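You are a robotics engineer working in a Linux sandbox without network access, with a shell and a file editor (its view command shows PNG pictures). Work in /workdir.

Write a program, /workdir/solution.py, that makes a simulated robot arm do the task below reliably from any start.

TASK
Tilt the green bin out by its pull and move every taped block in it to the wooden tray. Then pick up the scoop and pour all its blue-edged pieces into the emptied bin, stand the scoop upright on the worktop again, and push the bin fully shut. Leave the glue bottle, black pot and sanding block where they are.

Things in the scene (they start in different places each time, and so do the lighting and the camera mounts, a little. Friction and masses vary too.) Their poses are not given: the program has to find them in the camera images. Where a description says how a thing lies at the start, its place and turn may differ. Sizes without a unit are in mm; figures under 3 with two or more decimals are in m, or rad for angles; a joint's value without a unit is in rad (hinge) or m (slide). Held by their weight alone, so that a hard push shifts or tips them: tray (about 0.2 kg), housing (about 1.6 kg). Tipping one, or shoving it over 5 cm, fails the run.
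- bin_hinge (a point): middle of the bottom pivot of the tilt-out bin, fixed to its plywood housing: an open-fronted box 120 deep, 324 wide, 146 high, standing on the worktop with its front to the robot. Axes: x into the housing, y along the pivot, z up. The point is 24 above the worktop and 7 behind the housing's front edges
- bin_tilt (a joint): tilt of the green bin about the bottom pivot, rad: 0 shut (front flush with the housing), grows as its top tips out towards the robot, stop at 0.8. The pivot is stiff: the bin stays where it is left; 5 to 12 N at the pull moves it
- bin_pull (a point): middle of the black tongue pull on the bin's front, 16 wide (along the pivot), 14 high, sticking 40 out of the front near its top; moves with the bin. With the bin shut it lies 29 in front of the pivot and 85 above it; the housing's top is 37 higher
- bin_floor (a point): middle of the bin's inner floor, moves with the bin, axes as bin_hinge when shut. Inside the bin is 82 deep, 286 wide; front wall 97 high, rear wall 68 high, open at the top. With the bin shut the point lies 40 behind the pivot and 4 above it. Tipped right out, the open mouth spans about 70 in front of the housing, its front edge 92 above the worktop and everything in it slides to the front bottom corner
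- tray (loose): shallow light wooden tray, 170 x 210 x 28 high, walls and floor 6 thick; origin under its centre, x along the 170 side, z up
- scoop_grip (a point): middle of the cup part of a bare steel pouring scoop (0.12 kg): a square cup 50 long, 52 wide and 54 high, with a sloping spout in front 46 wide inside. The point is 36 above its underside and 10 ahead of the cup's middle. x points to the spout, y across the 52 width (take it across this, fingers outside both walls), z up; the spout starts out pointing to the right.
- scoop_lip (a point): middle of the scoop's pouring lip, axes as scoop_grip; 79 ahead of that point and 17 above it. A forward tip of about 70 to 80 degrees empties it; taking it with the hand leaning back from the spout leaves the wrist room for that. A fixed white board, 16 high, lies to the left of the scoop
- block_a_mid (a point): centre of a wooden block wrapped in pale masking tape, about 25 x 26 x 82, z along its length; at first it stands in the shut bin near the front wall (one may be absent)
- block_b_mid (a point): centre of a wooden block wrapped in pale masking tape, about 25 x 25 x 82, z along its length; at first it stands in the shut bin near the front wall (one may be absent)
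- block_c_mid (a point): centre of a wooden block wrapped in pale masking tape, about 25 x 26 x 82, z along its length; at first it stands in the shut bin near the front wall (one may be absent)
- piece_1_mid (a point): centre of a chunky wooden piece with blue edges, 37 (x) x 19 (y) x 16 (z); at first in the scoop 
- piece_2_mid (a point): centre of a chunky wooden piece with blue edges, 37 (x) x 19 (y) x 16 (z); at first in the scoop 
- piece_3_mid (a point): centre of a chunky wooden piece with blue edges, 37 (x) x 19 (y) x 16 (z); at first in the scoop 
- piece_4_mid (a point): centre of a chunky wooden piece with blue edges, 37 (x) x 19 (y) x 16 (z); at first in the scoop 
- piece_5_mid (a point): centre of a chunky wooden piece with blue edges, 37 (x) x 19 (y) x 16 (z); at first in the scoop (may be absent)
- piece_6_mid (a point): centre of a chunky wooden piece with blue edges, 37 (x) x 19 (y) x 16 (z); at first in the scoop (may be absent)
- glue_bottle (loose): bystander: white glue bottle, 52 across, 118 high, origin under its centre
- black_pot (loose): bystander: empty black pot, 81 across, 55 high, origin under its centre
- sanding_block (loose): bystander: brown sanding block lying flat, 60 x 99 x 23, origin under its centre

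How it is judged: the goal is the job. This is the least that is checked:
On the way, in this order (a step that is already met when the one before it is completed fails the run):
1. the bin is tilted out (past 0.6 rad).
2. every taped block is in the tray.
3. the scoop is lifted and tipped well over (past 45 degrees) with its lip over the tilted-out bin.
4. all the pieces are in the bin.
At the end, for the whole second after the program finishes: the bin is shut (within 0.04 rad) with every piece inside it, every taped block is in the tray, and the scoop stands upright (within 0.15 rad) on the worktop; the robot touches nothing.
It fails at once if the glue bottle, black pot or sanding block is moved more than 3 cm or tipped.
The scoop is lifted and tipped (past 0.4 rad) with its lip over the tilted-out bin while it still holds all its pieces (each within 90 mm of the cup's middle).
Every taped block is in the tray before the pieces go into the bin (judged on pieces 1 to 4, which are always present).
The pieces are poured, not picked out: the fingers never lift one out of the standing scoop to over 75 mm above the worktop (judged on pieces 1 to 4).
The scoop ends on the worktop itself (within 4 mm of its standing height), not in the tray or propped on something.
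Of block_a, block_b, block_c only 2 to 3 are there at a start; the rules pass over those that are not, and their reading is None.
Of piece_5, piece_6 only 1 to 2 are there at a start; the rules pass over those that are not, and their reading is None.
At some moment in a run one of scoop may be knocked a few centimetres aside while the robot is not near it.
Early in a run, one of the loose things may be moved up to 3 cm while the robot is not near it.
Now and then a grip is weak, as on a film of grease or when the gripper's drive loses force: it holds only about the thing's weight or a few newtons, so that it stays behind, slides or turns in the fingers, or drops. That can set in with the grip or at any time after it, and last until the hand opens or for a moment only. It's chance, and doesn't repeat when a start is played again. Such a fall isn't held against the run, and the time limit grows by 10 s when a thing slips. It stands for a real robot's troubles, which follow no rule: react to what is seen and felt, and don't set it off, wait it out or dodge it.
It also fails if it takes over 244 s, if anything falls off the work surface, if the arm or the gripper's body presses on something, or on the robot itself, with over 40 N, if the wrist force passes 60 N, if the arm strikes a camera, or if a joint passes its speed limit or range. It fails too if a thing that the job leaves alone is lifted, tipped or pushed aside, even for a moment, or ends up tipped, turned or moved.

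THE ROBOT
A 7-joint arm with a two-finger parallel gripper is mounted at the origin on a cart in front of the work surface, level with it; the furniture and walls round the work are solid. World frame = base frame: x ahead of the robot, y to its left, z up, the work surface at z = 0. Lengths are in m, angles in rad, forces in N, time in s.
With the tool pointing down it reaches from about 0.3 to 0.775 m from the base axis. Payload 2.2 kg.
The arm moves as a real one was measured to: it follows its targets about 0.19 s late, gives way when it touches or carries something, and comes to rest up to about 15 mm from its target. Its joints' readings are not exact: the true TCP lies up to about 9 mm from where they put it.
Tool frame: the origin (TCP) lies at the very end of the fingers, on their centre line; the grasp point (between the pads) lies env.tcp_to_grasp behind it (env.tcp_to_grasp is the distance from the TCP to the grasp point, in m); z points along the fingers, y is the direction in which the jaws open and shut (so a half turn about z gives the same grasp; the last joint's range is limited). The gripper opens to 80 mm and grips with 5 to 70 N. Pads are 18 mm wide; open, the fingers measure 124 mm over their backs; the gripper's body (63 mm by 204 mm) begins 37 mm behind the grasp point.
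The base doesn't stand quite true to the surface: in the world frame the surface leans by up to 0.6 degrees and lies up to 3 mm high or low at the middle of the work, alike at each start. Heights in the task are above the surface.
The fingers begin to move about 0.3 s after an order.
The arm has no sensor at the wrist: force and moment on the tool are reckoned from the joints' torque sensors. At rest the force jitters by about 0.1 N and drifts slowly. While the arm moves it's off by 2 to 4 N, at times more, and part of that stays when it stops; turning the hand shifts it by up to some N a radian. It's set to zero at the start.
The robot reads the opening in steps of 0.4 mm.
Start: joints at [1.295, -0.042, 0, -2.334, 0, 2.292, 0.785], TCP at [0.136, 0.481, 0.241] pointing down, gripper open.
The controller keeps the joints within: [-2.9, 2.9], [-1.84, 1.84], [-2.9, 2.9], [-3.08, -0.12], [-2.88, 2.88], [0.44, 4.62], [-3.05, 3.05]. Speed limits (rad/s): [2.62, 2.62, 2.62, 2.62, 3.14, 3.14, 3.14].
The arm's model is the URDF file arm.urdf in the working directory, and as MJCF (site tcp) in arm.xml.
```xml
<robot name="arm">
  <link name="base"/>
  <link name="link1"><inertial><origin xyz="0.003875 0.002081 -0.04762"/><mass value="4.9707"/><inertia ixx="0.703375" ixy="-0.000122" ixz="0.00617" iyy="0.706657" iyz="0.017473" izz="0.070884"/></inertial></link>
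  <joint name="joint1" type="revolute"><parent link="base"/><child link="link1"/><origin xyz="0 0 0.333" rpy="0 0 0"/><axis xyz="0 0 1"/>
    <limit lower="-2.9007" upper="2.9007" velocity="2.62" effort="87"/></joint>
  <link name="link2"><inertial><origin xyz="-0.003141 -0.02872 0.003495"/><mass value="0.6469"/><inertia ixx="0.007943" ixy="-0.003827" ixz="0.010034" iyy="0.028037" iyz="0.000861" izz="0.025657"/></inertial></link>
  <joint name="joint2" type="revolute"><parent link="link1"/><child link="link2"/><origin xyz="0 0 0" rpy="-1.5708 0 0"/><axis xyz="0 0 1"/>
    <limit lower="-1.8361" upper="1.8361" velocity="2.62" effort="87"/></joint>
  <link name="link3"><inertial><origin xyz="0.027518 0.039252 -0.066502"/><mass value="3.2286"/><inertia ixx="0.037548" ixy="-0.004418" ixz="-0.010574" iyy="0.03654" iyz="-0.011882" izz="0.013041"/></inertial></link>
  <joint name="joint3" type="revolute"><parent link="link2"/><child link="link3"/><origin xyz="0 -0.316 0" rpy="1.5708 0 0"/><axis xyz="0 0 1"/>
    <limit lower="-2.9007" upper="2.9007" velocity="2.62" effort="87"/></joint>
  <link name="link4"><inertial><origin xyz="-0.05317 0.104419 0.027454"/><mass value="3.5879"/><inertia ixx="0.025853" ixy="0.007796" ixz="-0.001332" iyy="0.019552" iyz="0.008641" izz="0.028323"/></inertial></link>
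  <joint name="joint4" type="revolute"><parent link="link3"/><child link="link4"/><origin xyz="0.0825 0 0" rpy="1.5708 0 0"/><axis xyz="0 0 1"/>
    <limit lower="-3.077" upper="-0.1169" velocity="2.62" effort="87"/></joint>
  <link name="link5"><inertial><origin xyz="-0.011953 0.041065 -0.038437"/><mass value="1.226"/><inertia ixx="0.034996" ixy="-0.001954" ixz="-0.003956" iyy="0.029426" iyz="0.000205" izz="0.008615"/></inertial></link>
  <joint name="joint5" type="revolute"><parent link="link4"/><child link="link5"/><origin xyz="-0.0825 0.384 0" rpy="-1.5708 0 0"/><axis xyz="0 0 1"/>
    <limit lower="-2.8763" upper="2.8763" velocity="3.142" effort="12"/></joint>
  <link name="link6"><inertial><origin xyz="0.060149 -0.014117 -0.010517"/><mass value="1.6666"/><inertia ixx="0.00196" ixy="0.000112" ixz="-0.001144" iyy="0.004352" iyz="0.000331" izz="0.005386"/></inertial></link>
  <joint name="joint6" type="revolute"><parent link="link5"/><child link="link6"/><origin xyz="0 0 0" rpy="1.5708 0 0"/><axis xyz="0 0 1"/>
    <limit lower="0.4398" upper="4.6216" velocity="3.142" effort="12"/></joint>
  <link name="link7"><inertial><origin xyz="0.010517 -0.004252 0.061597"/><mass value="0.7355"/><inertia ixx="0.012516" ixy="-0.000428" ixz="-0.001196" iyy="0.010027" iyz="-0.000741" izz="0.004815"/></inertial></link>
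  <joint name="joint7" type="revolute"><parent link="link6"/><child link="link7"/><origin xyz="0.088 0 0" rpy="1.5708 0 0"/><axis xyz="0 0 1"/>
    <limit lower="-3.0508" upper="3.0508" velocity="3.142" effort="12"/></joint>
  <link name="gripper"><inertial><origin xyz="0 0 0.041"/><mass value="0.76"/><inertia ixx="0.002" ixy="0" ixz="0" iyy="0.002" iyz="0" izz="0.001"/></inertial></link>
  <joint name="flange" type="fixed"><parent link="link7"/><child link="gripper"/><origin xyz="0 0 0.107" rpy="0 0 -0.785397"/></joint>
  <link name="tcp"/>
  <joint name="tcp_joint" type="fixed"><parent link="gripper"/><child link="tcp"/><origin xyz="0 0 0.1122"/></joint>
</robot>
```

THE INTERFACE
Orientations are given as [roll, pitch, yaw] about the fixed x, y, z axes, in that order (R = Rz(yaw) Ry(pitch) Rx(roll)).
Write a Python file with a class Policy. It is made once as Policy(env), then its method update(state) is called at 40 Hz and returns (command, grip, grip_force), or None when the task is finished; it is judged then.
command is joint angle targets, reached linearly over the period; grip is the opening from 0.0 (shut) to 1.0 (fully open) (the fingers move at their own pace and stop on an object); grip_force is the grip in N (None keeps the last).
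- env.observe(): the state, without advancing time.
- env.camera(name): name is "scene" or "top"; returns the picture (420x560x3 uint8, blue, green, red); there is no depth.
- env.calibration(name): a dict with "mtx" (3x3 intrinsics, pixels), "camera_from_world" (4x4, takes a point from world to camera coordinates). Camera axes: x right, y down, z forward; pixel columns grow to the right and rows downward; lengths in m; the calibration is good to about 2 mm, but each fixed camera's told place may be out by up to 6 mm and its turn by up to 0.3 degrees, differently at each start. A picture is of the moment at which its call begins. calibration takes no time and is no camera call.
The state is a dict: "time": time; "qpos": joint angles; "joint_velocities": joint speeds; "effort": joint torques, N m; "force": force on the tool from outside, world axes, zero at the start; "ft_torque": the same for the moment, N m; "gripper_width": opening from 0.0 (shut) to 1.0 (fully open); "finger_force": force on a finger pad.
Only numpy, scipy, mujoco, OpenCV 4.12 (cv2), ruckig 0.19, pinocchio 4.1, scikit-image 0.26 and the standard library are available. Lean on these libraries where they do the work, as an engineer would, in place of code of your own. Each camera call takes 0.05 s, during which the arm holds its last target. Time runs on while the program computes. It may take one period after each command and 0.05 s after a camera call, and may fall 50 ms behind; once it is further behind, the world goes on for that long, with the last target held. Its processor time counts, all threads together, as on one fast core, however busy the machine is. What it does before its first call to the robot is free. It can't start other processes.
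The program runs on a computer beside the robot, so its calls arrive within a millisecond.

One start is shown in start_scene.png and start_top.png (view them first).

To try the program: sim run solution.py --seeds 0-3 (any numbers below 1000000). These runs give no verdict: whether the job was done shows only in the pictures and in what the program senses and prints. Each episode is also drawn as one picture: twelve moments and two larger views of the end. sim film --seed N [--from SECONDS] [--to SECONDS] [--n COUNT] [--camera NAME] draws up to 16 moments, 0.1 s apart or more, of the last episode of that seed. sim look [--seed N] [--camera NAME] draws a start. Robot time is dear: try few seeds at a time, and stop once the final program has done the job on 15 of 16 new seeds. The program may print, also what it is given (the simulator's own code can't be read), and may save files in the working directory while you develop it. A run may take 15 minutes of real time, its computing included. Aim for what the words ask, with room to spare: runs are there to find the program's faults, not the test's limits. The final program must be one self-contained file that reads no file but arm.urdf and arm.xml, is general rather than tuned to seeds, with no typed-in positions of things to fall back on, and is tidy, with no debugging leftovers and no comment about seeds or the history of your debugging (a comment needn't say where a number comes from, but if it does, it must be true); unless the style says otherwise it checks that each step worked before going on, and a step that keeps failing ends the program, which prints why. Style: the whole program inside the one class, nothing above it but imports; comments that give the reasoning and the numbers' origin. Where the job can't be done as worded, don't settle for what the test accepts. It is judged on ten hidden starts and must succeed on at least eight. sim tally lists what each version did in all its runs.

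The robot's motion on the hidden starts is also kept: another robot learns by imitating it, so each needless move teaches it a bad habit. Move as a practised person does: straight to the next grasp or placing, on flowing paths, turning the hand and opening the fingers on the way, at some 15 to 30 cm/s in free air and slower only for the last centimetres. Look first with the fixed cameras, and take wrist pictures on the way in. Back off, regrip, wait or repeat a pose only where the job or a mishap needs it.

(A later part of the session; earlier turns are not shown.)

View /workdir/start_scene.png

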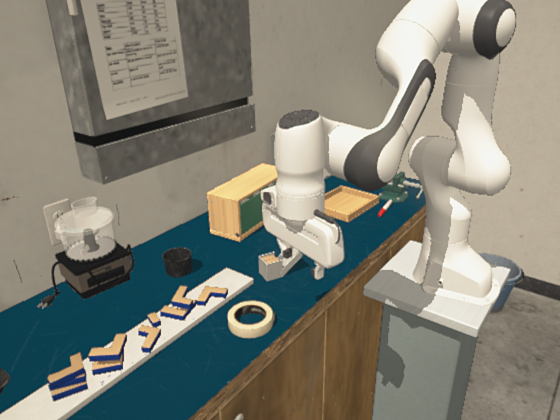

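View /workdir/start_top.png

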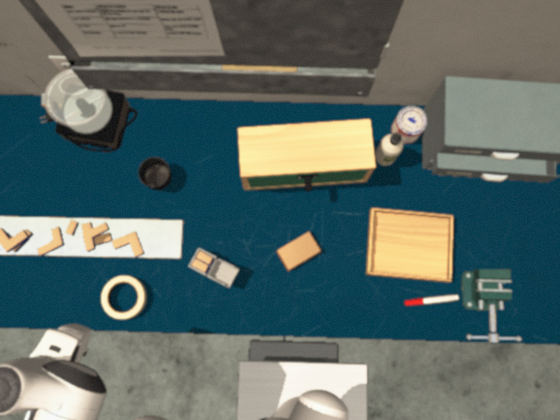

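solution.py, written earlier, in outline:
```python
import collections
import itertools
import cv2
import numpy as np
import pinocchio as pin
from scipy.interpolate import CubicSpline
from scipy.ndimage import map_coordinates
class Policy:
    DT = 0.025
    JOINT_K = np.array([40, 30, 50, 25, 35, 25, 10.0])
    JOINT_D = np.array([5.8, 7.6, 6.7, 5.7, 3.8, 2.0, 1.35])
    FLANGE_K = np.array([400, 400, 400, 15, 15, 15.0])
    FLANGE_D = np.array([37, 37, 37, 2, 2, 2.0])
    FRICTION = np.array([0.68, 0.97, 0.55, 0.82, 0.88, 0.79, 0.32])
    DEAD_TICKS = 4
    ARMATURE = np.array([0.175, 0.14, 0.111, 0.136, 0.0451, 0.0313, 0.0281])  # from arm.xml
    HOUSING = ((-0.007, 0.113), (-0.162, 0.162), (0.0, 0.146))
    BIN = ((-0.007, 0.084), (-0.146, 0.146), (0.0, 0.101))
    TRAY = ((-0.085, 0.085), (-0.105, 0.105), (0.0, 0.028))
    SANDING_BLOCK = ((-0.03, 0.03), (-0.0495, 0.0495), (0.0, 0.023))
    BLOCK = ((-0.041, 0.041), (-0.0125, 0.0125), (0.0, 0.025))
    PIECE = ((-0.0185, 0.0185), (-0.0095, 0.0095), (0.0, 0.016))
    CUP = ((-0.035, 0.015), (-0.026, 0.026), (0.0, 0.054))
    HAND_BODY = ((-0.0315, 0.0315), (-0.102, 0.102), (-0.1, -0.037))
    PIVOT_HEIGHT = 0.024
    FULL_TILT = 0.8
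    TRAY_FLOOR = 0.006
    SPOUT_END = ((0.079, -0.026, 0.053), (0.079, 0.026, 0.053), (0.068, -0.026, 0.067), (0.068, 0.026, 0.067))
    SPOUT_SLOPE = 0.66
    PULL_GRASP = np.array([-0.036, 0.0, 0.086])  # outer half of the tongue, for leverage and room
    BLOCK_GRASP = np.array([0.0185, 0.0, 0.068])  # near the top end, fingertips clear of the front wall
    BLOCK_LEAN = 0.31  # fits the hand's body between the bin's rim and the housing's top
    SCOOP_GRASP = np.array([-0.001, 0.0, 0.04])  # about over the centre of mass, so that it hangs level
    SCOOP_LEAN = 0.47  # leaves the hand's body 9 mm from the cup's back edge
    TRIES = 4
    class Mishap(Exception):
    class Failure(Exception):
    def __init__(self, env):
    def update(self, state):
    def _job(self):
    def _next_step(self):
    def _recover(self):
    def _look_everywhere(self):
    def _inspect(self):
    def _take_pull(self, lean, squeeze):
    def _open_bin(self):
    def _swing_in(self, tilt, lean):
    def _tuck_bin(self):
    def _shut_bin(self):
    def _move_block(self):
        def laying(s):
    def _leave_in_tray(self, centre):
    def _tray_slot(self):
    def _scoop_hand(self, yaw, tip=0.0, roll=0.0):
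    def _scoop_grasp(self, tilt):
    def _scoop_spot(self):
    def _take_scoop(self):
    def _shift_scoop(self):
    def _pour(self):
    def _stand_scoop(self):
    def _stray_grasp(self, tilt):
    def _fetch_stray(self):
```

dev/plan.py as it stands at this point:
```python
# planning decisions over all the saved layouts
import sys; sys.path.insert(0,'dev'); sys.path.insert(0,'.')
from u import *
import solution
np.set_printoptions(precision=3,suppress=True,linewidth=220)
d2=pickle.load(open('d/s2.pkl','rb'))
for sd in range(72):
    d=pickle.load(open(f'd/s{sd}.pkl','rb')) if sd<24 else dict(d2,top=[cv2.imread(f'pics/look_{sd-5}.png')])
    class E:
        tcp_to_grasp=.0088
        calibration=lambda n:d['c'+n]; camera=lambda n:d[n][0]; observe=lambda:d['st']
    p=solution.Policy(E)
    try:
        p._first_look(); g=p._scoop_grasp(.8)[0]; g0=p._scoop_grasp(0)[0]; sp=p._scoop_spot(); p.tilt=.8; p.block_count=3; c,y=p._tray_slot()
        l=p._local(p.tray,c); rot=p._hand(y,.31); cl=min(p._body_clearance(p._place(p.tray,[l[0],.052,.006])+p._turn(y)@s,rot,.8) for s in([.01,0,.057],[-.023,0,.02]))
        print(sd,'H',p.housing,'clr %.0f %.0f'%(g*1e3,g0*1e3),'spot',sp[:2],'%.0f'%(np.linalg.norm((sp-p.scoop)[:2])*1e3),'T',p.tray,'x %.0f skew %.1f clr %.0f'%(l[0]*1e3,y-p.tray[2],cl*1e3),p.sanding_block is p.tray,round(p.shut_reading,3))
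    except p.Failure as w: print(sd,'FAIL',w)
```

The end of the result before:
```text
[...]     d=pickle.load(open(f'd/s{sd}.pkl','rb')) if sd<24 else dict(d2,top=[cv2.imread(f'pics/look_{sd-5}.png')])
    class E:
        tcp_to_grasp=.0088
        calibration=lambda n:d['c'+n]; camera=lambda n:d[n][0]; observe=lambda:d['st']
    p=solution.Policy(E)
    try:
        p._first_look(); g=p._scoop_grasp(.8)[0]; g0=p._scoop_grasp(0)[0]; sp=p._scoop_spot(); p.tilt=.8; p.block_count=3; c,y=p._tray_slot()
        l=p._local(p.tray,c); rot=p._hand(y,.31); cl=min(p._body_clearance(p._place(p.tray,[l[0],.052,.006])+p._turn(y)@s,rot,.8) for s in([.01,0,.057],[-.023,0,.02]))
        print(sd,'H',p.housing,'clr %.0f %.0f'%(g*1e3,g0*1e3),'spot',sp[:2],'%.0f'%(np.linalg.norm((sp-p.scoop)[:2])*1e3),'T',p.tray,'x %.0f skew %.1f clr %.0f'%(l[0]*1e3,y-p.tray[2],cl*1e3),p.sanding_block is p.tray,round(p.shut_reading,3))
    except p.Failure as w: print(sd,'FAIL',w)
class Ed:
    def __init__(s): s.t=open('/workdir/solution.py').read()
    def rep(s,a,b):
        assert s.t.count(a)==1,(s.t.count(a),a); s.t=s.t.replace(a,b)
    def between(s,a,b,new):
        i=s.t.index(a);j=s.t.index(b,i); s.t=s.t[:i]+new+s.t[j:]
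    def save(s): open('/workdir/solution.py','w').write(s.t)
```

```bash
cd /workdir && sed -n 560,850p solution.py
```

```bash
cd /workdir && sed -n 850,1120p solution.py; cat dev/u.py dev/an.py dev/ends.py dev/ev.py
```

```text
    def _find_housing(self):
        guess = self.housing
        if guess is None:
            # Its top is so bright that the red channel saturates, which makes it look less warm than other wood.
            top = self._ramp(self.warmth, 0.04, 0.09) * (self.red > 120)
            score, guess = self._search([top], self._patches(self.HOUSING), (0.55, 0, self.HOUSING[2][1]), 0.42,
                                        np.arange(-0.4, 0.41, 0.08), 0.006)
            if score < 0.6:
                raise self.Failure("the housing is not in sight")
        pose, match = self._fit_outline(self._corners(self.HOUSING)[1::2], guess, (8, 5, 3, 2))
        if match > 0.6 or self.housing is None:
            self.housing = pose

    def _find_tray(self):
        if self.tray is None:
            centre, reach, yaws = (0.5, -0.15), 0.35, np.arange(-0.6, 0.61, 0.1)
        else:
            centre, reach, yaws = self.tray[:2], 0.2, self.tray[2] + np.arange(-0.2, 0.21, 0.1)
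        wood = self._ramp(self.warmth, 0.06, 0.12) * (self.red > 60) * (1 - self._housing_silhouette())
        score, guess = self._search([wood], self._patches(self.TRAY), (*centre, self.TRAY[2][1]), reach, yaws, 0.006)
        pose, match = self._fit_outline(self._corners(self.TRAY), guess)
        if score > 0.65 and match > 0.6:
            self.tray = pose

    def _find_sanding_block(self):
        """It is wooden too, and must never be taken for something that fell."""
        others = (self._housing_silhouette() | self._silhouette(self._place(self.tray, self._corners(self.TRAY)))
                  | self._silhouette(self._place(self.scoop, self._scoop_shape(self.scoop_tip))))
        centre, reach = ((0.45, 0), 0.25) if self.sanding_block is None else (self.sanding_block[:2], 0.12)
        score, guess = self._search([self.wood * (1 - others)], self._patches(self.SANDING_BLOCK),
                                    (*centre, self.SANDING_BLOCK[2][1]), reach, np.arange(0, np.pi, 0.2), 0.005)
        if score > 0.6:
            self.sanding_block, _ = self._fit_outline(self._corners(self.SANDING_BLOCK), guess)

    def _find_scoop(self, anywhere=False):
        """Update the scoop's pose, whether it is upright and whether it is loaded; returns if all of it showed."""
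        solid = self._ramp(self.warmth, -0.2, -0.08) * self._ramp(self.red, 40, 70) * (1 - self._housing_silhouette())
        # Steel all over the spout; while the scoop is loaded, wood in the cup tells back from front.
        patches = self._patches(((-0.035, 0.079), self.CUP[1])) + [
            (1, 0.5 * self.loaded, (-0.03, 0.006), (-0.018, 0.018)), (2, 1, (0.025, 0.075), (-0.02, 0.02))]
        yaw = -np.pi / 2 if self.scoop is None else self.scoop[2]
        centre, reach, turn = ((0.45, 0.15), 0.32, 1.35) if anywhere else (self.scoop[:2], 0.14, 0.9)
        score, guess = self._search([solid, self.wood, solid * (1 - self.wood)], patches, (*centre, 0.05), reach,
                                    yaw + np.arange(-turn, turn + 0.01, 0.15), 0.004)
        if score < 1.6:
            return False
        # Capping the brightness makes the dark rim count as much as the bright pieces inside it.
        near = self._silhouette(self._place(guess, self._scoop_shape(0)), 15) & self.bare
        image = np.minimum(self.red, np.median(self.red[near > 0]) + 70) if near.any() else self.red
        pose, match = self._fit_outline(self._scoop_shape(self.scoop_tip), guess, (8, 5, 3, 2), image=image)
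        inside = self._silhouette(self._place(pose, self._scoop_shape(self.scoop_tip)), 1) > 0
        change = 0.0 if self.scoop is None else np.linalg.norm((pose - self.scoop) * [1, 1, 0.08])
        if match < (0.6 if self.hidden[inside].mean() < 0.05 else 0.8):
            # Partly hidden by the arm: good enough only to show that it has been knocked.
            if match > 0.55 and 0.012 < change < 0.08 and self.loaded:
                self.scoop, self.tip_known = pose, False
            return False
        self.scoop = pose
        # The scoop covers some 1100 pixels, and one piece at least 50 of them.
        self.loaded = not self.poured or ((self.wood > 0.5) | self.navy)[inside].sum() > 30
        if change > 0.005 or not self.tip_known:
            self._find_scoop_tip(image)
        return True

    def _find_scoop_tip(self, image):
        """From above, a scoop tipped onto its spout looks much like an upright one; the scene camera tells."""
        blue, green, red = cv2.split(self.env.camera("scene").astype(np.float32))
        steel = ((np.abs(red - blue) < 0.1 * (red + blue + 10)) & (red > 0.85 * green) & (red > 45)).astype(np.float32)
        spout = np.vstack([self._corners((self.CUP[0][1:], self.CUP[1], (0, 0.022))), self.SPOUT_END])
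        options = []
        for tip in (0.0, self.SPOUT_SLOPE):
            middle = self._scoop_shape(self.scoop_tip).mean(0) - self._scoop_shape(tip).mean(0)
            guess = self.scoop + self._turn(self.scoop[2])[:, 0] * middle[0]
            pose, _ = self._fit_outline(self._scoop_shape(tip), guess, image=image)
            cup, ramp = (self._silhouette(self._place(pose, self._tipped(part, tip)), 1, self.side_camera)
                         for part in (self._corners(self.CUP), spout))
            shape = cup | ramp
            ring = cv2.dilate(shape, np.ones((9, 9))) - shape
            x, y, w, h = cv2.boundingRect(ring)
            template = (shape / shape.sum() - ring / ring.sum())[y:y + h, x:x + w].astype(np.float32)
            # The two cameras may disagree by some 20 mm, which is 7 pixels here.
            score = cv2.matchTemplate(steel[y - 7:y + h + 7, x - 7:x + w + 7], template, cv2.TM_CCORR).max()
            options.append((score, tip, pose))
        (worse, _, _), (score, tip, pose) = sorted(options, key=lambda option: option[0])
        # In clear view the right pose scores about 0.9 and the wrong one 0.6; behind the arm neither scores well.
        self.tip_known = score > 0.68 and score > worse + 0.12
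        if self.tip_known:
            self.scoop, self.scoop_tip = pose, tip

    def _find_hand(self):
        """Measure the offset between camera and arm, which can exceed 10 mm, on the hand's own outline."""
        self._look()
        pos, rot = self._fk(self.q_seen)
        # The left end of the hand's body shows clear of the wrist; in the pictures it is 40 mm thick.
        shape = self._corners(((-0.02, 0.02), (-0.099, 0.099), (-0.075, -0.042))) @ rot.T
        pose, match = self._fit_outline(shape + [0, 0, pos[2]], [*(pos - self.offset)[:2], 0], (7, 4, 2),
                                        lambda points: (points - [0, 0, pos[2]]) @ rot[:, 1] < -0.072)
        offset = np.array([*(pos[:2] - pose[:2]), 0])
        if match > 0.55 and np.linalg.norm(offset) < 0.022:
            self.offset = offset
        self.hand_seen = True

    def _learn_offset(self, seen):
        """Refine the offset along the jaws' line, from where the camera sees the thing centred between them."""
        pos, rot = self._fk(self.q_seen)
        jaws = rot[:, 1] * [1, 1, 0]
        self.offset = self.offset + jaws * (jaws @ (pos - seen - self.offset))

    def _edge_tilt(self, image, points, tilts):
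        """The tilt at which these points of the bin lie on the image's steepest fall."""
        profile = np.median(self._sample(image, np.array([self._in_bin(points, tilt) for tilt in tilts])), axis=1)
        fall = profile[:-6] - profile[6:]
        peak = np.clip(fall - 0.6 * fall.max(), 0, None)
        return float(peak @ tilts[3:-3] / (peak.sum() + 1e-9))

    def _pull_reading(self):
        tip = self._corners(([-0.049], np.linspace(-0.004, 0.004, 5), [0.078]))
        return self._edge_tilt(np.minimum(self.red - self.blue, 0), tip, np.arange(-0.15, 0.45, 0.01))

    def _find_tilt(self):
        """Read the tilt from the rim's ends; near shut, from the pull's tip compared with the first picture."""
        ys = np.linspace(0.108, 0.138, 12)
        rim = self._corners(([-0.005], np.r_[-ys, ys], [0.099]))
        in_view = self._sample(self.hidden, self._in_bin(rim)) == 0
        greenness = np.clip(self.green - np.maximum(self.blue, self.red), -15, 15)
        self.tilt = self._edge_tilt(greenness, rim[in_view] if in_view.sum() > 5 else rim, np.arange(0.05, 1.0, 0.01))
        if self.tilt < 0.36:
            self.tilt = self._pull_reading() - self.shut_reading
        self.tilt = min(self.tilt, self.FULL_TILT)

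    def _find_blocks(self):
        """The blocks lean on the front wall, and their taped ends are pale against the green."""
        ys = np.arange(-0.141, 0.1411, 0.001)
        ends = self._corners((np.linspace(0.008, 0.02, 4), ys, [0.086])).reshape(4, -1, 3)
        profile = self._sample(self.red, self._in_bin(ends)).mean(0)
        greenness = self._sample(self.green / (self.red + 1), self._in_bin(ends)).mean(0)
        pale = (greenness < 1.15) & (profile > 50)
        self.blocks = []
        for a, b in np.flatnonzero(np.diff(np.r_[0, pale, 0])).reshape(-1, 2):
            if b - a > 14:
                count = max(1, round((b - a) / 28))  # blocks that touch show as one run
                self.blocks += list(ys[a] + 0.001 * (b - a - 1) * (np.arange(count) + 0.5) / count)

    def _blocks_in_tray(self):
        """Places along the tray's y of the blocks in it. They are wood on wood, but have darker outlines."""
        lines = cv2.morphologyEx(self.green, cv2.MORPH_BLACKHAT, np.ones((13, 13))) / (self.green + 20)
        dark = self._ramp(lines, 0.03, 0.08)
        dark *= self._silhouette(self._place(self.tray, self._corners(((-0.075, 0.075), (-0.095, 0.095), [0.02]))), 1)
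        (x0, x1), (y0, y1), _ = self.BLOCK
        patches = [(0, 0.4, (x0, x1), (y0 - 0.002, y0 + 0.002)), (0, 0.4, (x0, x1), (y1 - 0.002, y1 + 0.002)),
                   (0, 0.1, (x0 - 0.002, x0 + 0.002), (y0, y1)), (0, 0.1, (x1 - 0.002, x1 + 0.002), (y0, y1))]
        found = []
        while len(found) < self.block_count:
            score, pose = self._search([dark], patches, (*self.tray[:2], 0.028), 0.13, np.arange(0, np.pi, 0.1), 0.0025)
            if score < 0.55:
                break
            found.append(self._local(self.tray, [*pose[:2], 0])[1])
            dark *= 1 - self._silhouette(self._place(pose, self._corners(self.BLOCK) + [0, 0, self.TRAY_FLOOR]), 3)
        return found

    def _pieces_in_bin(self):
        mouth = self._silhouette(self._in_bin(self._corners(((0, 0.02), (-0.135, 0.135), (0.025, 0.09)))), 1)
        return ((np.maximum(self.red, self.blue) > self.green + 5) * mouth).sum() > 40

    def _find_stray(self):
        """Look for a block or piece on a part of the worktop that was bare at the start."""
        self._find_sanding_block()
        known = (self.hidden | self._housing_silhouette() | self._sanding_silhouette()
                 | self._silhouette(self._place(self.tray, self._corners(self.TRAY)))
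                 | self._silhouette(self._place(self.scoop, self._scoop_shape(self.scoop_tip))))
        things = ((self.warmth > -0.05) & (self.red > 60) & (self.red > 0.9 * self.green)) | self.navy
        free = cv2.morphologyEx(things * (1 - known), cv2.MORPH_OPEN, np.ones((3, 3)))
        count, labels, stats, _ = cv2.connectedComponentsWithStats(free)
        block_missing = len(self.blocks) + len(self.laid) < self.block_count
        best = (0.0, None)
        for label in range(1, count):
            blob = labels == label
            # A pixel is about 2.5 mm across: half a piece covers 50, and all six pieces under 1000.
            if not 50 < stats[label, cv2.CC_STAT_AREA] < 1000 or self.bare_at_start[blob].mean() < 0.5:
                continue
            is_block = block_missing and self.navy[blob].mean() < 0.03
            if not is_block and np.maximum(self.wood, self.navy)[blob].mean() < 0.6:
                continue
            shape = self.BLOCK if is_block else self.PIECE
            # Of several touching pieces, take the one with the most room for the fingers.
            patches = [(0, 1, *shape[:2])] + [(1, -0.3, (-0.012, 0.012), y) for y in ((-0.036, -0.016), (0.016, 0.036))]
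            plane = self.camera @ np.array([[1, 0, 0], [0, 1, 0], [0, 0, shape[2][1] * 0.7], [0, 0, 1]])
            x, y, w = np.linalg.solve(plane, [*np.argwhere(blob).mean(0)[::-1], 1])
            score, pose = self._search([blob.astype(np.float32), things.astype(np.float32)], patches,
                                       (x / w, y / w, shape[2][1] * 0.7), 0.09, np.arange(0, np.pi, 0.1), 0.002)
            if score > best[0]:
                best = (score, (shape, pose))
        self.stray = best[1]

    def _map_worktop(self):
        """Maps of the distance to anything that is not bare worktop: one for standing the scoop, and one for
        the hand over the tray, which passes above the tray itself and the flat sanding block."""
        bare = np.where(self.hidden, self.bare_at_start, self.bare)
        scoop = self._silhouette(self._place(self.scoop, self._scoop_shape(self.scoop_tip)), 7)
        low = self._silhouette(self._place(self.tray, self._corners(self.TRAY)), 7) | self._sanding_silhouette()
        views = [self._rectify(bare | ignored, (0, -0.7, 0.015), (0, 0.004, 0), (0.004, 0, 0), (350, 220))
                 for ignored in (scoop, low)]
        self.room, self.room_round_tray = (0.004 * cv2.distanceTransform(cv2.medianBlur(view, 3), cv2.DIST_L2, 3)
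                                           for view in views)

    def _room(self, room, points):
        return map_coordinates(room, [points[..., 0] / 0.004, (points[..., 1] + 0.7) / 0.004], order=0)

    # --------------------------------------------------------------- image tools

    @staticmethod
    def _ramp(values, low, high):
        return np.clip((values - low) / (high - low), 0, 1)

    def _project(self, points, camera=None):
        camera = self.camera if camera is None else camera
        pixels = points @ camera[:, :3].T + camera[:, 3]
        return pixels[..., :2] / pixels[..., 2:]

    def _sample(self, image, points):
        pixels = self._project(points)
        return map_coordinates(image, [pixels[..., 1], pixels[..., 0]], order=1)

    def _rectify(self, image, origin, across, down, size):
        """The image resampled on a level grid of world points."""
        homography = self.camera @ np.array([[*across, 0], [*down, 0], [*origin, 1]]).T
        return cv2.warpPerspective(image, homography, size, flags=cv2.INTER_LINEAR | cv2.WARP_INVERSE_MAP)

    def _silhouette(self, points, border=4, camera=None):
        mask = np.zeros(self.red.shape, np.uint8)
        hull = cv2.convexHull(np.round(self._project(points, camera)).astype(np.int32))
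        cv2.fillConvexPoly(mask, hull, 1)
        return cv2.polylines(mask, [hull], True, 1, border)

    def _housing_silhouette(self):
        front = self._in_bin(self._corners((self.BIN[0][:1], self.BIN[1], self.BIN[2])))
        return self._silhouette(self._place(self.housing, self._corners(self.HOUSING))) | self._silhouette(front)

    def _sanding_silhouette(self):
        return self._silhouette(self._place(self.sanding_block, self._corners(self.SANDING_BLOCK)))

    @staticmethod
    def _patches(box):
        """A template that scores 1 on a filled rectangle with nothing round it: (image, weight, x, y) patches."""
        x, y = box[:2]
        near, far = 0.006, 0.018
        return [(0, 1, x, y), (0, -0.25, (x[0] - far, x[0] - near), y), (0, -0.25, (x[1] + near, x[1] + far), y),
                (0, -0.25, x, (y[0] - far, y[0] - near)), (0, -0.25, x, (y[1] + near, y[1] + far))]

    def _search(self, images, patches, centre, reach, yaws, step):
        """(score, pose) at which the weighted sum of the patches' means is highest."""
        n = 2 * int(reach / step) + 1
        best = (-np.inf, None)
        for yaw in yaws:
            ex, ey, _ = self._turn(yaw).T * step
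            origin = np.array(centre) - (ex + ey) * (n // 2)
            views = [self._rectify(image, origin, ex, ey, (n, n)) for image in images]
            score = 0
            for k, weight, x, y in patches:
                size = (round((x[1] - x[0]) / step) | 1, round((y[1] - y[0]) / step) | 1)
                mean = cv2.blur(views[k], size, borderType=cv2.BORDER_CONSTANT)
                score = score + weight * np.roll(mean, (-round(sum(y) / 2 / step), -round(sum(x) / 2 / step)), (0, 1))
            j, i = np.unravel_index(np.argmax(score), score.shape)
            if score[j, i] > best[0]:
                best = (score[j, i], np.array([*(origin + i * ex + j * ey)[:2], yaw]))
        return best

    def _fit_outline(self, shape, pose, reaches=(5, 3, 2), visible=None, image=None):
        """Move a convex shape until its outline lies on the picture's edges; returns (pose, share that does).

        The red channel is the default, as the worktop has almost none. Each round searches fewer pixels to
        either side. With `visible`, only that part of the outline is used, and the yaw is kept.
        """
        image = self.red if image is None else image
        pose = np.array(pose, float)
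        for reach in reaches:
            corners, centre = shape @ self._turn(pose[2]).T, np.array([*pose[:2], 0])
            pixels = self._project(corners + centre)
            hull = cv2.convexHull(pixels.astype(np.float32), returnPoints=False)[:, 0]
            points, normals = [], []
            for a, b in zip(hull, np.roll(hull, -1)):
                side = pixels[b] - pixels[a]
                length = np.hypot(*side)
                if length > 6:
                    s = np.linspace(2 / length, 1 - 2 / length, int(length / 1.5))[:, None]
                    points.append(corners[a] + s * (corners[b] - corners[a]))
                    normals.append(np.tile([side[1] / length, -side[0] / length], (len(s), 1)))
            points, normals = np.vstack(points), np.vstack(normals)
            if visible:
                keep = visible(points @ self._turn(pose[2]))
                points, normals = points[keep], normals[keep]
```

```text
                points, normals = points[keep], normals[keep]
            pixels = self._project(points + centre)

            out = np.arange(-reach - 1, reach + 1.1, 0.5)
            scan = pixels[:, None] + out[:, None] * normals[:, None]
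            profile = map_coordinates(image, [scan[..., 1], scan[..., 0]], order=1)
            fall = profile[:, :-4] - profile[:, 4:]
            peak = np.clip(fall - 0.6 * fall.max(1, keepdims=True), 0, None)
            miss = peak @ out[2:-2] / (peak.sum(1) + 1e-9)
            found = fall.max(1) > 20

            # Robust least squares in x, y, yaw and a common swelling, since blur makes bright things look bigger.
            moves = (np.array([1, 0, 0]), np.array([0, 1, 0]), np.cross([0, 0, 1], points))
            slopes = [((self._project(points + centre + 1e-4 * move) - pixels) * normals).sum(1) / 1e-4
                      for move in moves]
            jacobian = np.stack(slopes + [np.ones(len(points))], 1)
            change = np.zeros(4)
            for tolerance in (3, 1.5, 0.8, 0.6, 0.6):
                weighted = jacobian.T * (found / (1 + ((miss - jacobian @ change) / tolerance) ** 2))
                prior = np.diag([1e3, 1e3, 1e6 if visible else 1, 3])
                change = np.linalg.solve(weighted @ jacobian + prior, weighted @ miss)
            pose += change[:3]
        return pose, np.mean(found & (np.abs(miss - jacobian @ change) < 1))

    # ------------------------------------------------------------------ geometry

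    @staticmethod
    def _corners(ranges):
        return np.array(list(itertools.product(*ranges)), float)

    @staticmethod
    def _box_distance(points, box):
        """Signed distance from the nearest of the points to the box."""
        low, high = np.array(box).T
        out = np.maximum(low - points, points - high)
        return np.min(np.linalg.norm(np.maximum(out, 0), axis=1) + np.minimum(out.max(1), 0))

    @staticmethod
    def _turn(yaw, tilt=0.0):
        """A rotation whose z axis tips towards -x by `tilt`, as the bin's does, before the yaw."""
        return pin.rpy.rpyToMatrix(0.0, -float(tilt), float(yaw))

    def _hand(self, yaw, lean):
        return self._turn(yaw, lean) @ np.diag([1.0, -1.0, -1.0])

    def _place(self, pose, points):
        return np.asarray(points) @ self._turn(pose[2]).T + [*pose[:2], 0]

    def _local(self, pose, points):
        return (np.asarray(points) - [*pose[:2], 0]) @ self._turn(pose[2])

    def _in_bin(self, points, tilt=None):
        tilted = np.asarray(points) @ self._turn(0, self.tilt if tilt is None else tilt).T
        return self._place(self.housing, tilted + [0, 0, self.PIVOT_HEIGHT])

    def _tipped(self, points, tip):
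        """Points of a scoop that has tipped forward about the front edge of its base."""
        edge = np.array([self.CUP[0][1], 0, 0])
        return (points - edge) @ self._turn(0, -tip).T + edge

    def _scoop_shape(self, tip):
        return self._tipped(np.vstack([self._corners(self.CUP), self.SPOUT_END]), tip)

    def _body_clearance(self, pos, rot, tilt):
        """Distance of the hand's body from the housing and from the bin at this tilt."""
        points = self._local(self.housing, self.body_points @ rot.T + pos)
        in_bin = (points - [0, 0, self.PIVOT_HEIGHT]) @ self._turn(0, tilt)
        return min(self._box_distance(points, self.HOUSING), self._box_distance(in_bin, self.BIN))

    # ---------------------------------------------------------------- kinematics

    def _fk(self, q):
        """Position and orientation of the grasp point."""
        pin.framesForwardKinematics(self.model, self.data, np.asarray(q))
        frame = self.data.oMf[self.tcp]
        return frame.translation - self.env.tcp_to_grasp * frame.rotation[:, 2], frame.rotation.copy()

    def _here(self):
        return self._fk(self.state["qpos"])

    def _jacobian(self, q, frame):
        return pin.computeFrameJacobian(self.model, self.data, q, frame, pin.LOCAL_WORLD_ALIGNED)

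    def _ik(self, pos, rot, seed):
        """Damped least squares. Most of the work is near the wrist's singularity (joint 6 at pi), so a cost on
        joints 3 and 5 shares sideways leans between elbow and wrist and keeps the wrist from flipping over."""
        q = np.array(seed)
        task = np.array([0.001] * 3 + [0.025] * 3) ** -2.0
        posture = np.array([0, 0, 3.0, 0, 2.0, 0, 0])
        for _ in range(40):
            at, facing = self._fk(q)
            jacobian = self._jacobian(q, self.tcp)
            jacobian[:3] += pin.skew(self.env.tcp_to_grasp * facing[:, 2]) @ jacobian[3:]
            error = np.r_[pos - at, pin.log3(rot @ facing.T)]
            step = np.linalg.solve(jacobian.T * task @ jacobian + np.diag(posture + 3),
                                   jacobian.T @ (task * error) - posture * q)
            q = np.clip(q + step / max(1, np.abs(step).max() / 0.3),
                        self.model.lowerPositionLimit + 0.08, self.model.upperPositionLimit - 0.08)
            if np.abs(step).max() < 1e-4:
                break
        if np.linalg.norm(error[:3]) > 0.005:
            raise self.Failure(f"the point {np.round(pos, 3)} is out of reach")
        return q

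    # -------------------------------------------------------------------- motion

    @staticmethod
    def _ease(t):
        """Minimum-jerk progress; its top speed is 1.875 times the mean."""
        return t ** 3 * (10 - 15 * t + 6 * t * t)

    def _stroke(self, knots, duration, until, overlap=np.inf):
        """Start a move through joint-space knots, and return at the share `until` of its time.

        Strokes add up, so starting the next before this one ends rounds the corner between them.
        """
        path = CubicSpline(np.linspace(0, 1, len(knots) + 1), [self.q_goal] + knots)
        # No joint averages over 0.8 rad/s, which peaks well within the speed limits.
        duration = max(duration, np.abs(path(np.linspace(0.2, 0.8, 7), 1)).max() / 0.8)
        stroke = {"path": path, "end": knots[-1], "duration": duration, "t": 0.0}
        self.strokes.append(stroke)
        self.q_goal = knots[-1]
        while stroke["t"] < max(until, 1 - overlap / duration):
            yield self._tick()

    def _follow(self, path, duration, until=1.0):
        """Move along path(s), a hand pose for each s from 0 to 1."""
        knots = [self.q_goal]
        for s in (0.25, 0.5, 0.75, 1.0):
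            knots.append(self._ik(*path(s), knots[-1]))
        self.goal = path(1.0)
        yield from self._stroke(knots[1:], duration, until)

    def _move(self, pos, rot, speed=0.16, turn=0.8, until=1.0):
        """A short straight move; speed and turn are mean rates."""
        pos0, rot0 = self.goal
        shift, spin = pos - pos0, pin.log3(rot @ rot0.T)
        duration = max(np.linalg.norm(shift) / speed, np.linalg.norm(spin) / turn, 0.6)
        yield from self._follow(lambda s: (pos0 + s * shift, pin.exp3(s * spin) @ rot0), duration, until)

    def _travel(self, pos, rot, speed=0.17, until=1.0):
        """A long move: the grasp point goes straight while the wrist's joints turn evenly."""
        bearing = np.arctan2(pos[1], pos[0])
        twist = (bearing - np.arctan2(-rot[0, 1], rot[1, 1])) % (2 * np.pi) - np.pi
        lean = np.arcsin(rot[:2, 2] @ [np.cos(bearing), np.sin(bearing)])
        q = self._ik(pos, rot, [bearing, 0.2, 0, -2.4, 0, 2.6 + 1.5 * lean, np.pi / 4 + twist])
        knots = []
        for s in (0.25, 0.5, 0.75):
            knot = self.q_goal + s * (q - self.q_goal)
            point = self.goal[0] + s * (pos - self.goal[0])
            point[:2] *= max(1, 0.36 / np.linalg.norm(point[:2]))  # round the arm's own base
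            for _ in range(3):
                miss = point - self._fk(knot)[0]
                knot[:4] += np.linalg.pinv(self._jacobian(knot, self.tcp)[:3, :4]) @ miss
            knots.append(knot)
        duration = max(np.linalg.norm(pos - self.goal[0]) / speed, 0.8)
        self.goal = (pos, rot)
        # However long the way, the next move starts at most 0.6 s early, so that the approach is a straight one.
        yield from self._stroke(knots + [q], duration, until, overlap=0.6)

    def _back_off(self, distance):
        pos, rot = self.goal
        yield from self._move(pos - distance * rot[:, 2], rot, speed=0.12, until=0.42)

    def _rest(self, seconds):
        while self.strokes:
            yield self._tick()
        for _ in range(round(seconds / self.DT)):
            yield self._tick()

    def _brake(self):
        self.yielding = True
        for self.pace in np.linspace(0.9, 0, 10):
            yield self._tick()
        self.strokes, self.pace, self.q_goal = [], 1.0, self.q
        # Take up the place where the arm really is, so that it does not go on leaning on anything.
        self.push, self.goal = np.zeros(3), self._here()
        yield from self._stroke([np.array(self.state["qpos"])], 0.25, 1.0)

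    def _tick(self):
        """Advance the plan by one period and return the command that makes the arm follow it."""
        self._check()
        q = self.q_goal.copy()
        for stroke in self.strokes:
            stroke["t"] = min(1.0, stroke["t"] + self.pace * self.DT / stroke["duration"])
            q += stroke["path"](self._ease(stroke["t"])) - stroke["end"]
        self.strokes = [stroke for stroke in self.strokes if stroke["t"] < 1]
        qd = (q - self.q) / self.DT
        qd /= max(1.0, np.max(np.abs(qd) / (0.65 * self.model.velocityLimit)))
        qdd = np.clip((qd - self.qd) / self.DT, -5, 5)
        self.q, self.qd = self.q + qd * self.DT, qd
        self.plan.append(self.q)

        jacobian = self._jacobian(self.q, self.flange)
        stiffness = np.diag(self.JOINT_K) + jacobian.T * self.FLANGE_K @ jacobian
        damping = np.diag(self.JOINT_D) + jacobian.T * self.FLANGE_D @ jacobian
        torque = (pin.crba(self.model, self.data, self.q) @ qdd + damping @ qd + self.FRICTION * np.tanh(qd / 0.015)
                  + self._jacobian(self.q, self.tcp)[:3].T @ self.push)
        if not self.yielding:
            # The arm should now be where the plan was one dead time ago. Gains this low are safe with that lag.
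            error = stiffness @ np.clip(self.plan[0] - self.state["qpos"], -0.02, 0.02)
            self.bias = np.clip(self.bias + 1.5 * self.DT * error, -2.5, 2.5)
            torque += 0.6 * error
        command = self.q + np.linalg.solve(stiffness, torque + self.bias)
        command = np.clip(command, self.model.lowerPositionLimit + 0.02, self.model.upperPositionLimit - 0.02)
        return command, self.opening / 0.08, self.squeeze

    def _check(self):
        """Watch for a slip or a collision during any motion."""
        if not self.guarding:
            return
        if self.held and self._width() < self.held_width - 0.008:
            raise self.Mishap(f"the {self.held} slipped out of the fingers")
        if self.needs_firm_grip and self.state["finger_force"] < 0.3 * self.squeeze:
            raise self.Mishap("the grip has gone weak")
        # In free air the arm stays within about 10 mm of the plan, and the force reading within 10 N of zero.
        lag = np.linalg.norm(self._fk(self.plan[0])[0] - self._here()[0])
        if np.linalg.norm(self.state["force"]) > 32 or (lag > 0.016 and not self.yielding):
            raise self.Mishap("the hand has run into something")

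    # ------------------------------------------------------------------- gripper

    def _width(self):
        return self.state["gripper_width"] * 0.08

    def _grip(self, thing, width):
        """Close on a thing of this width. The fingers start 0.3 s late, so this is begun before the hand arrives."""
        start, self.opening = self._width(), 0.0
        widths = collections.deque(maxlen=3)
        for _ in range(60):
            yield self._tick()
            widths.append(self._width())
            self.yielding = widths[-1] < start - 0.003
            if self.yielding and not self.strokes and len(widths) == 3 and np.ptp(widths) < 0.0005:
                break
        if abs(self._width() - width) > 0.006:
            raise self.Mishap(f"the fingers closed to {1000 * self._width():.0f} mm, not on the {thing}")
        self.held, self.held_width = thing, self._width()

    def _let_go(self, opening):
        """Open the fingers, and use the time they take to look at the scene."""
        self.opening, self.held, self.push = opening, None, np.zeros(3)
        yield from self._rest(0.1)
        self._survey()
        yield from self._wait_for_fingers()

    def _wait_for_fingers(self):
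        for _ in range(40):
            if self._width() > self.opening - 0.007:
                break
            yield self._tick()
        self.yielding = False
import pickle,cv2,numpy as np
def P(c): return c['mtx']@np.asarray(c['camera_from_world'])[:3]
def tri(d,ut,us):
    X=cv2.triangulatePoints(P(d['ctop']),P(d['cscene']),np.array(ut,float),np.array(us,float)); return (X[:3,0]/X[3,0]).round(4)
def back(c,uv,z):
    T=np.linalg.inv(c['camera_from_world']); r=T[:3,:3]@np.linalg.solve(c['mtx'],[*uv,1]); return (T[:3,3]+r*(z-T[2,3])/r[2]).round(4)
def proj(c,X):
    X=np.atleast_2d(X); u=np.c_[X,np.ones(len(X))]@P(c).T; return u[:,:2]/u[:,2:]
import sys; sys.path.insert(0,'dev')
from u import *
np.set_printoptions(precision=1,suppress=True,linewidth=200)
sd=sys.argv[1]; d=pickle.load(open(f'd/r{sd}.pkl','rb')); L=d['log']
if len(sys.argv)>2:
    a,b=map(float,sys.argv[2:4]); k=int(sys.argv[4]) if len(sys.argv)>4 else 4
    for l in [l for l in L if a<=l['time']<=b][::k]: print('%.2f'%l['time'],l['pm']*1000,(l['pm']-l['p'])*1000,'F',l['force'],'M',np.round(l['ft_torque'],2)*10,'push',l['push'],'w %.1f ff %.1f'%(l['gripper_width']*80,l['finger_force']),int(l['y']),l['who'][:2])
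    sys.exit()
print('\n'.join(d['notes']))
t=np.array([l['time'] for l in L]); e=np.array([l['pm']-l['p'] for l in L])*1000; F=np.array([l['force'] for l in L]); pm=np.array([l['pm'] for l in L])
print('gaps',[(round(t[i],1),round(g,2)) for i,g in enumerate(np.diff(t)) if g>.09])
img=np.full((600,1800,3),255,np.uint8)
def pl(y,base,col,sc): cv2.polylines(img,[np.c_[t*1800/t[-1],base-y*sc].astype(np.int32)],False,col)
for s in range(0,int(t[-1]),2): x=int(s*1800/t[-1]); cv2.line(img,(x,0),(x,600),(230,230,230)); cv2.putText(img,str(s),(x,12),0,.4,(0,0,0))
for b in(50,100,150,250,300,350,590): pl(0*t,b,(200,200,200),1)
for k in range(3):
    c=tuple(int(220*(k==i)) for i in(2,1,0)); pl(e[:,k],100,c,5); pl(F[:,k],300,c,5)
pl(np.r_[0,np.linalg.norm(np.diff(pm,axis=0),axis=1)/np.diff(t)],590,(0,0,0),500); pl(np.array([l['gripper_width'] for l in L]),590,(255,0,255),80); pl(np.array([l['finger_force'] for l in L]),590,(0,150,255),2)
ims=[]
for p in d['pics']:
    v=cv2.resize(p['im'][100:300,160:480] if p['cam']=='top' else p['im'][130:330,130:450],(450,281),interpolation=cv2.INTER_CUBIC); cv2.putText(v,'%.1f %s'%(p['t'],p['who'][:1]),(3,14),0,.5,(0,255,255)); ims.append(v)
while len(ims)%4: ims.append(ims[0]*0)
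cv2.imwrite('d/m.png',np.vstack([img]+[np.hstack(ims[i:i+4]) for i in range(0,len(ims),4)]))
import sys,cv2,glob,os,numpy as np
o=[]
for s in sys.argv[1:]:
    f=max(glob.glob(f'pics/film_*_{s}.png'),key=os.path.getmtime); a=cv2.imread(f)[675:]
    v=np.hstack([a[110:350,170:520],a[150:390,600+190:600+440]]); v=cv2.convertScaleAbs(v,alpha=1.35); cv2.putText(v,s,(3,16),0,.6,(0,255,255)); o.append(v)
while len(o)%3:o.append(o[0]*0)
cv2.imwrite('d/m2.png',np.vstack([np.hstack(o[i:i+3]) for i in range(0,len(o),3)]))
import sys; sys.path.insert(0,'dev')
from u import *
for sd in sys.argv[1:]:
    L=pickle.load(open(f'd/r{sd}.pkl','rb'))['log']; run=[]; held=False; sq=0
    for i,l in enumerate(L):
        if l['g']>0: held=False
        elif l['finger_force']>.7*l['sq']: held=True
        if held and l['finger_force']<.7*min(x['sq'] for x in L[max(0,i-20):i+1]): run.append(l)
        elif run: print(sd,'weak %.2f-%.2f'%(run[0]['time'],run[-1]['time']),'ff',np.round([x['finger_force'] for x in run[:8]],1),'w',round(run[-1]['gripper_width']*80,1),run[0]['who']); run=[]
```

```bash
cd /workdir && cat > dev/lay.py <<'E'
import sys; sys.path.insert(0,'dev'); sys.path.insert(0,'.')
from u import *
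import solution
np.set_printoptions(precision=3,suppress=True,linewidth=220)
d2=pickle.load(open('d/s2.pkl','rb'))
def load(sd):
    d=pickle.load(open(f'd/s{sd}.pkl','rb')) if sd<24 else dict(d2,top=[cv2.imread(f'pics/look_{sd-5}.png')])
    class E:
        tcp_to_grasp=.0088
        calibration=lambda n:d['c'+n]; camera=lambda n:d[n][0]; observe=lambda:d['st']
    p=solution.Policy(E); p.im=d['top'][0]; p.d=d
    return p
E
cat > /tmp/a.py <<'E'
exec(open('dev/lay.py').read())
o=[]
for sd in (0,1,13,17,41,60,68,36,28,63,5,7):
    p=load(sd); p._first_look()
    u=p._project(p._in_bin([-.049,0,.078])); x,y=u.round().astype(int)
    v=cv2.resize(p.im[y-20:y+20,x-24:x+24],None,fx=8,fy=8,interpolation=cv2.INTER_CUBIC)
    for t in (0,.1,.2,.3):
        w=(p._project(p._in_bin([-.049,0,.078],t))-[x-24,y-20]+.5)*8; cv2.circle(v,tuple(w.astype(int)),2,(0,0,255),-1)
    cv2.putText(v,'%d %.2f'%(sd,p.shut_reading),(3,16),0,.6,(0,255,255)); o.append(v)
    print(sd,[p.im[y+k,x].tolist() for k in(-7,-4,3,6,9,12)])
cv2.imwrite('d/m.png',np.vstack([np.hstack(o[i:i+4]) for i in range(0,12,4)]))
E
python3 /tmp/a.py
```

View /workdir/d/m.png

```text
0 [[50, 53, 55], [52, 54, 55], [82, 62, 16], [80, 63, 14], [78, 60, 12], [76, 60, 4]]
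1 [[39, 44, 47], [43, 46, 43], [75, 61, 16], [71, 54, 1], [73, 57, 1], [70, 56, 0]]
13 [[73, 77, 89], [72, 76, 88], [63, 57, 52], [72, 65, 51], [74, 64, 50], [73, 63, 40]]
17 [[60, 71, 87], [60, 71, 85], [47, 50, 55], [47, 48, 49], [44, 50, 50], [48, 49, 48]]
41 [[72, 87, 122], [69, 82, 118], [62, 69, 92], [59, 62, 84], [78, 72, 81], [81, 72, 71]]
60 [[50, 60, 72], [47, 58, 70], [52, 52, 49], [53, 52, 47], [79, 68, 49], [81, 70, 49]]
68 [[48, 57, 73], [43, 53, 69], [46, 45, 51], [52, 53, 53], [48, 46, 46], [49, 48, 46]]
36 [[53, 61, 73], [48, 55, 65], [59, 55, 42], [69, 62, 37], [72, 65, 42], [75, 66, 34]]
28 [[68, 66, 68], [66, 62, 66], [47, 33, 9], [48, 33, 0], [80, 57, 11], [81, 61, 4]]
63 [[62, 69, 85], [56, 65, 78], [83, 73, 56], [88, 74, 57], [83, 70, 53], [87, 70, 52]]
5 [[59, 63, 69], [51, 54, 59], [85, 66, 13], [81, 65, 7], [84, 65, 13], [84, 63, 10]]
7 [[65, 64, 68], [60, 61, 64], [56, 45, 4], [71, 55, 14], [73, 55, 10], [69, 52, 3]]
```

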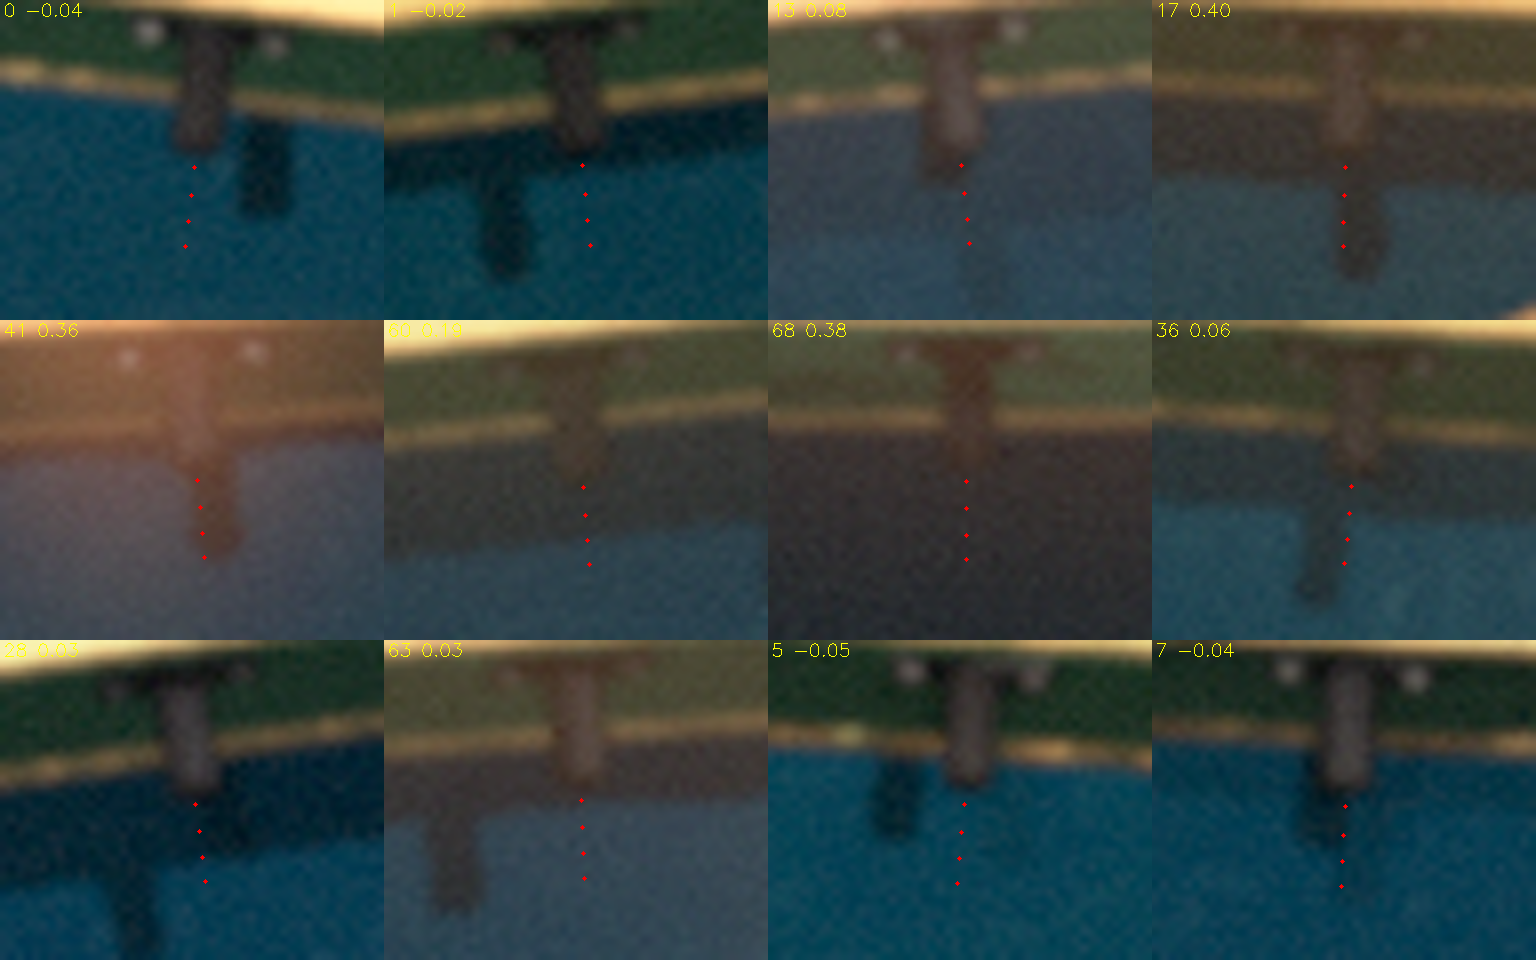

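```bash
cd /workdir && cat > /tmp/a.py <<'E'
exec(open('dev/lay.py').read())
o=[]
for sd in (13,17,41,60,68,71):
    p=load(sd); v=p.im.copy(); cv2.putText(v,'%d'%sd,(3,16),0,.6,(0,255,255)); o.append(v)
cv2.imwrite('d/m.png',np.vstack([np.hstack(o[i:i+3]) for i in range(0,6,3)]))
E
python3 /tmp/a.py
```

View /workdir/d/m.png

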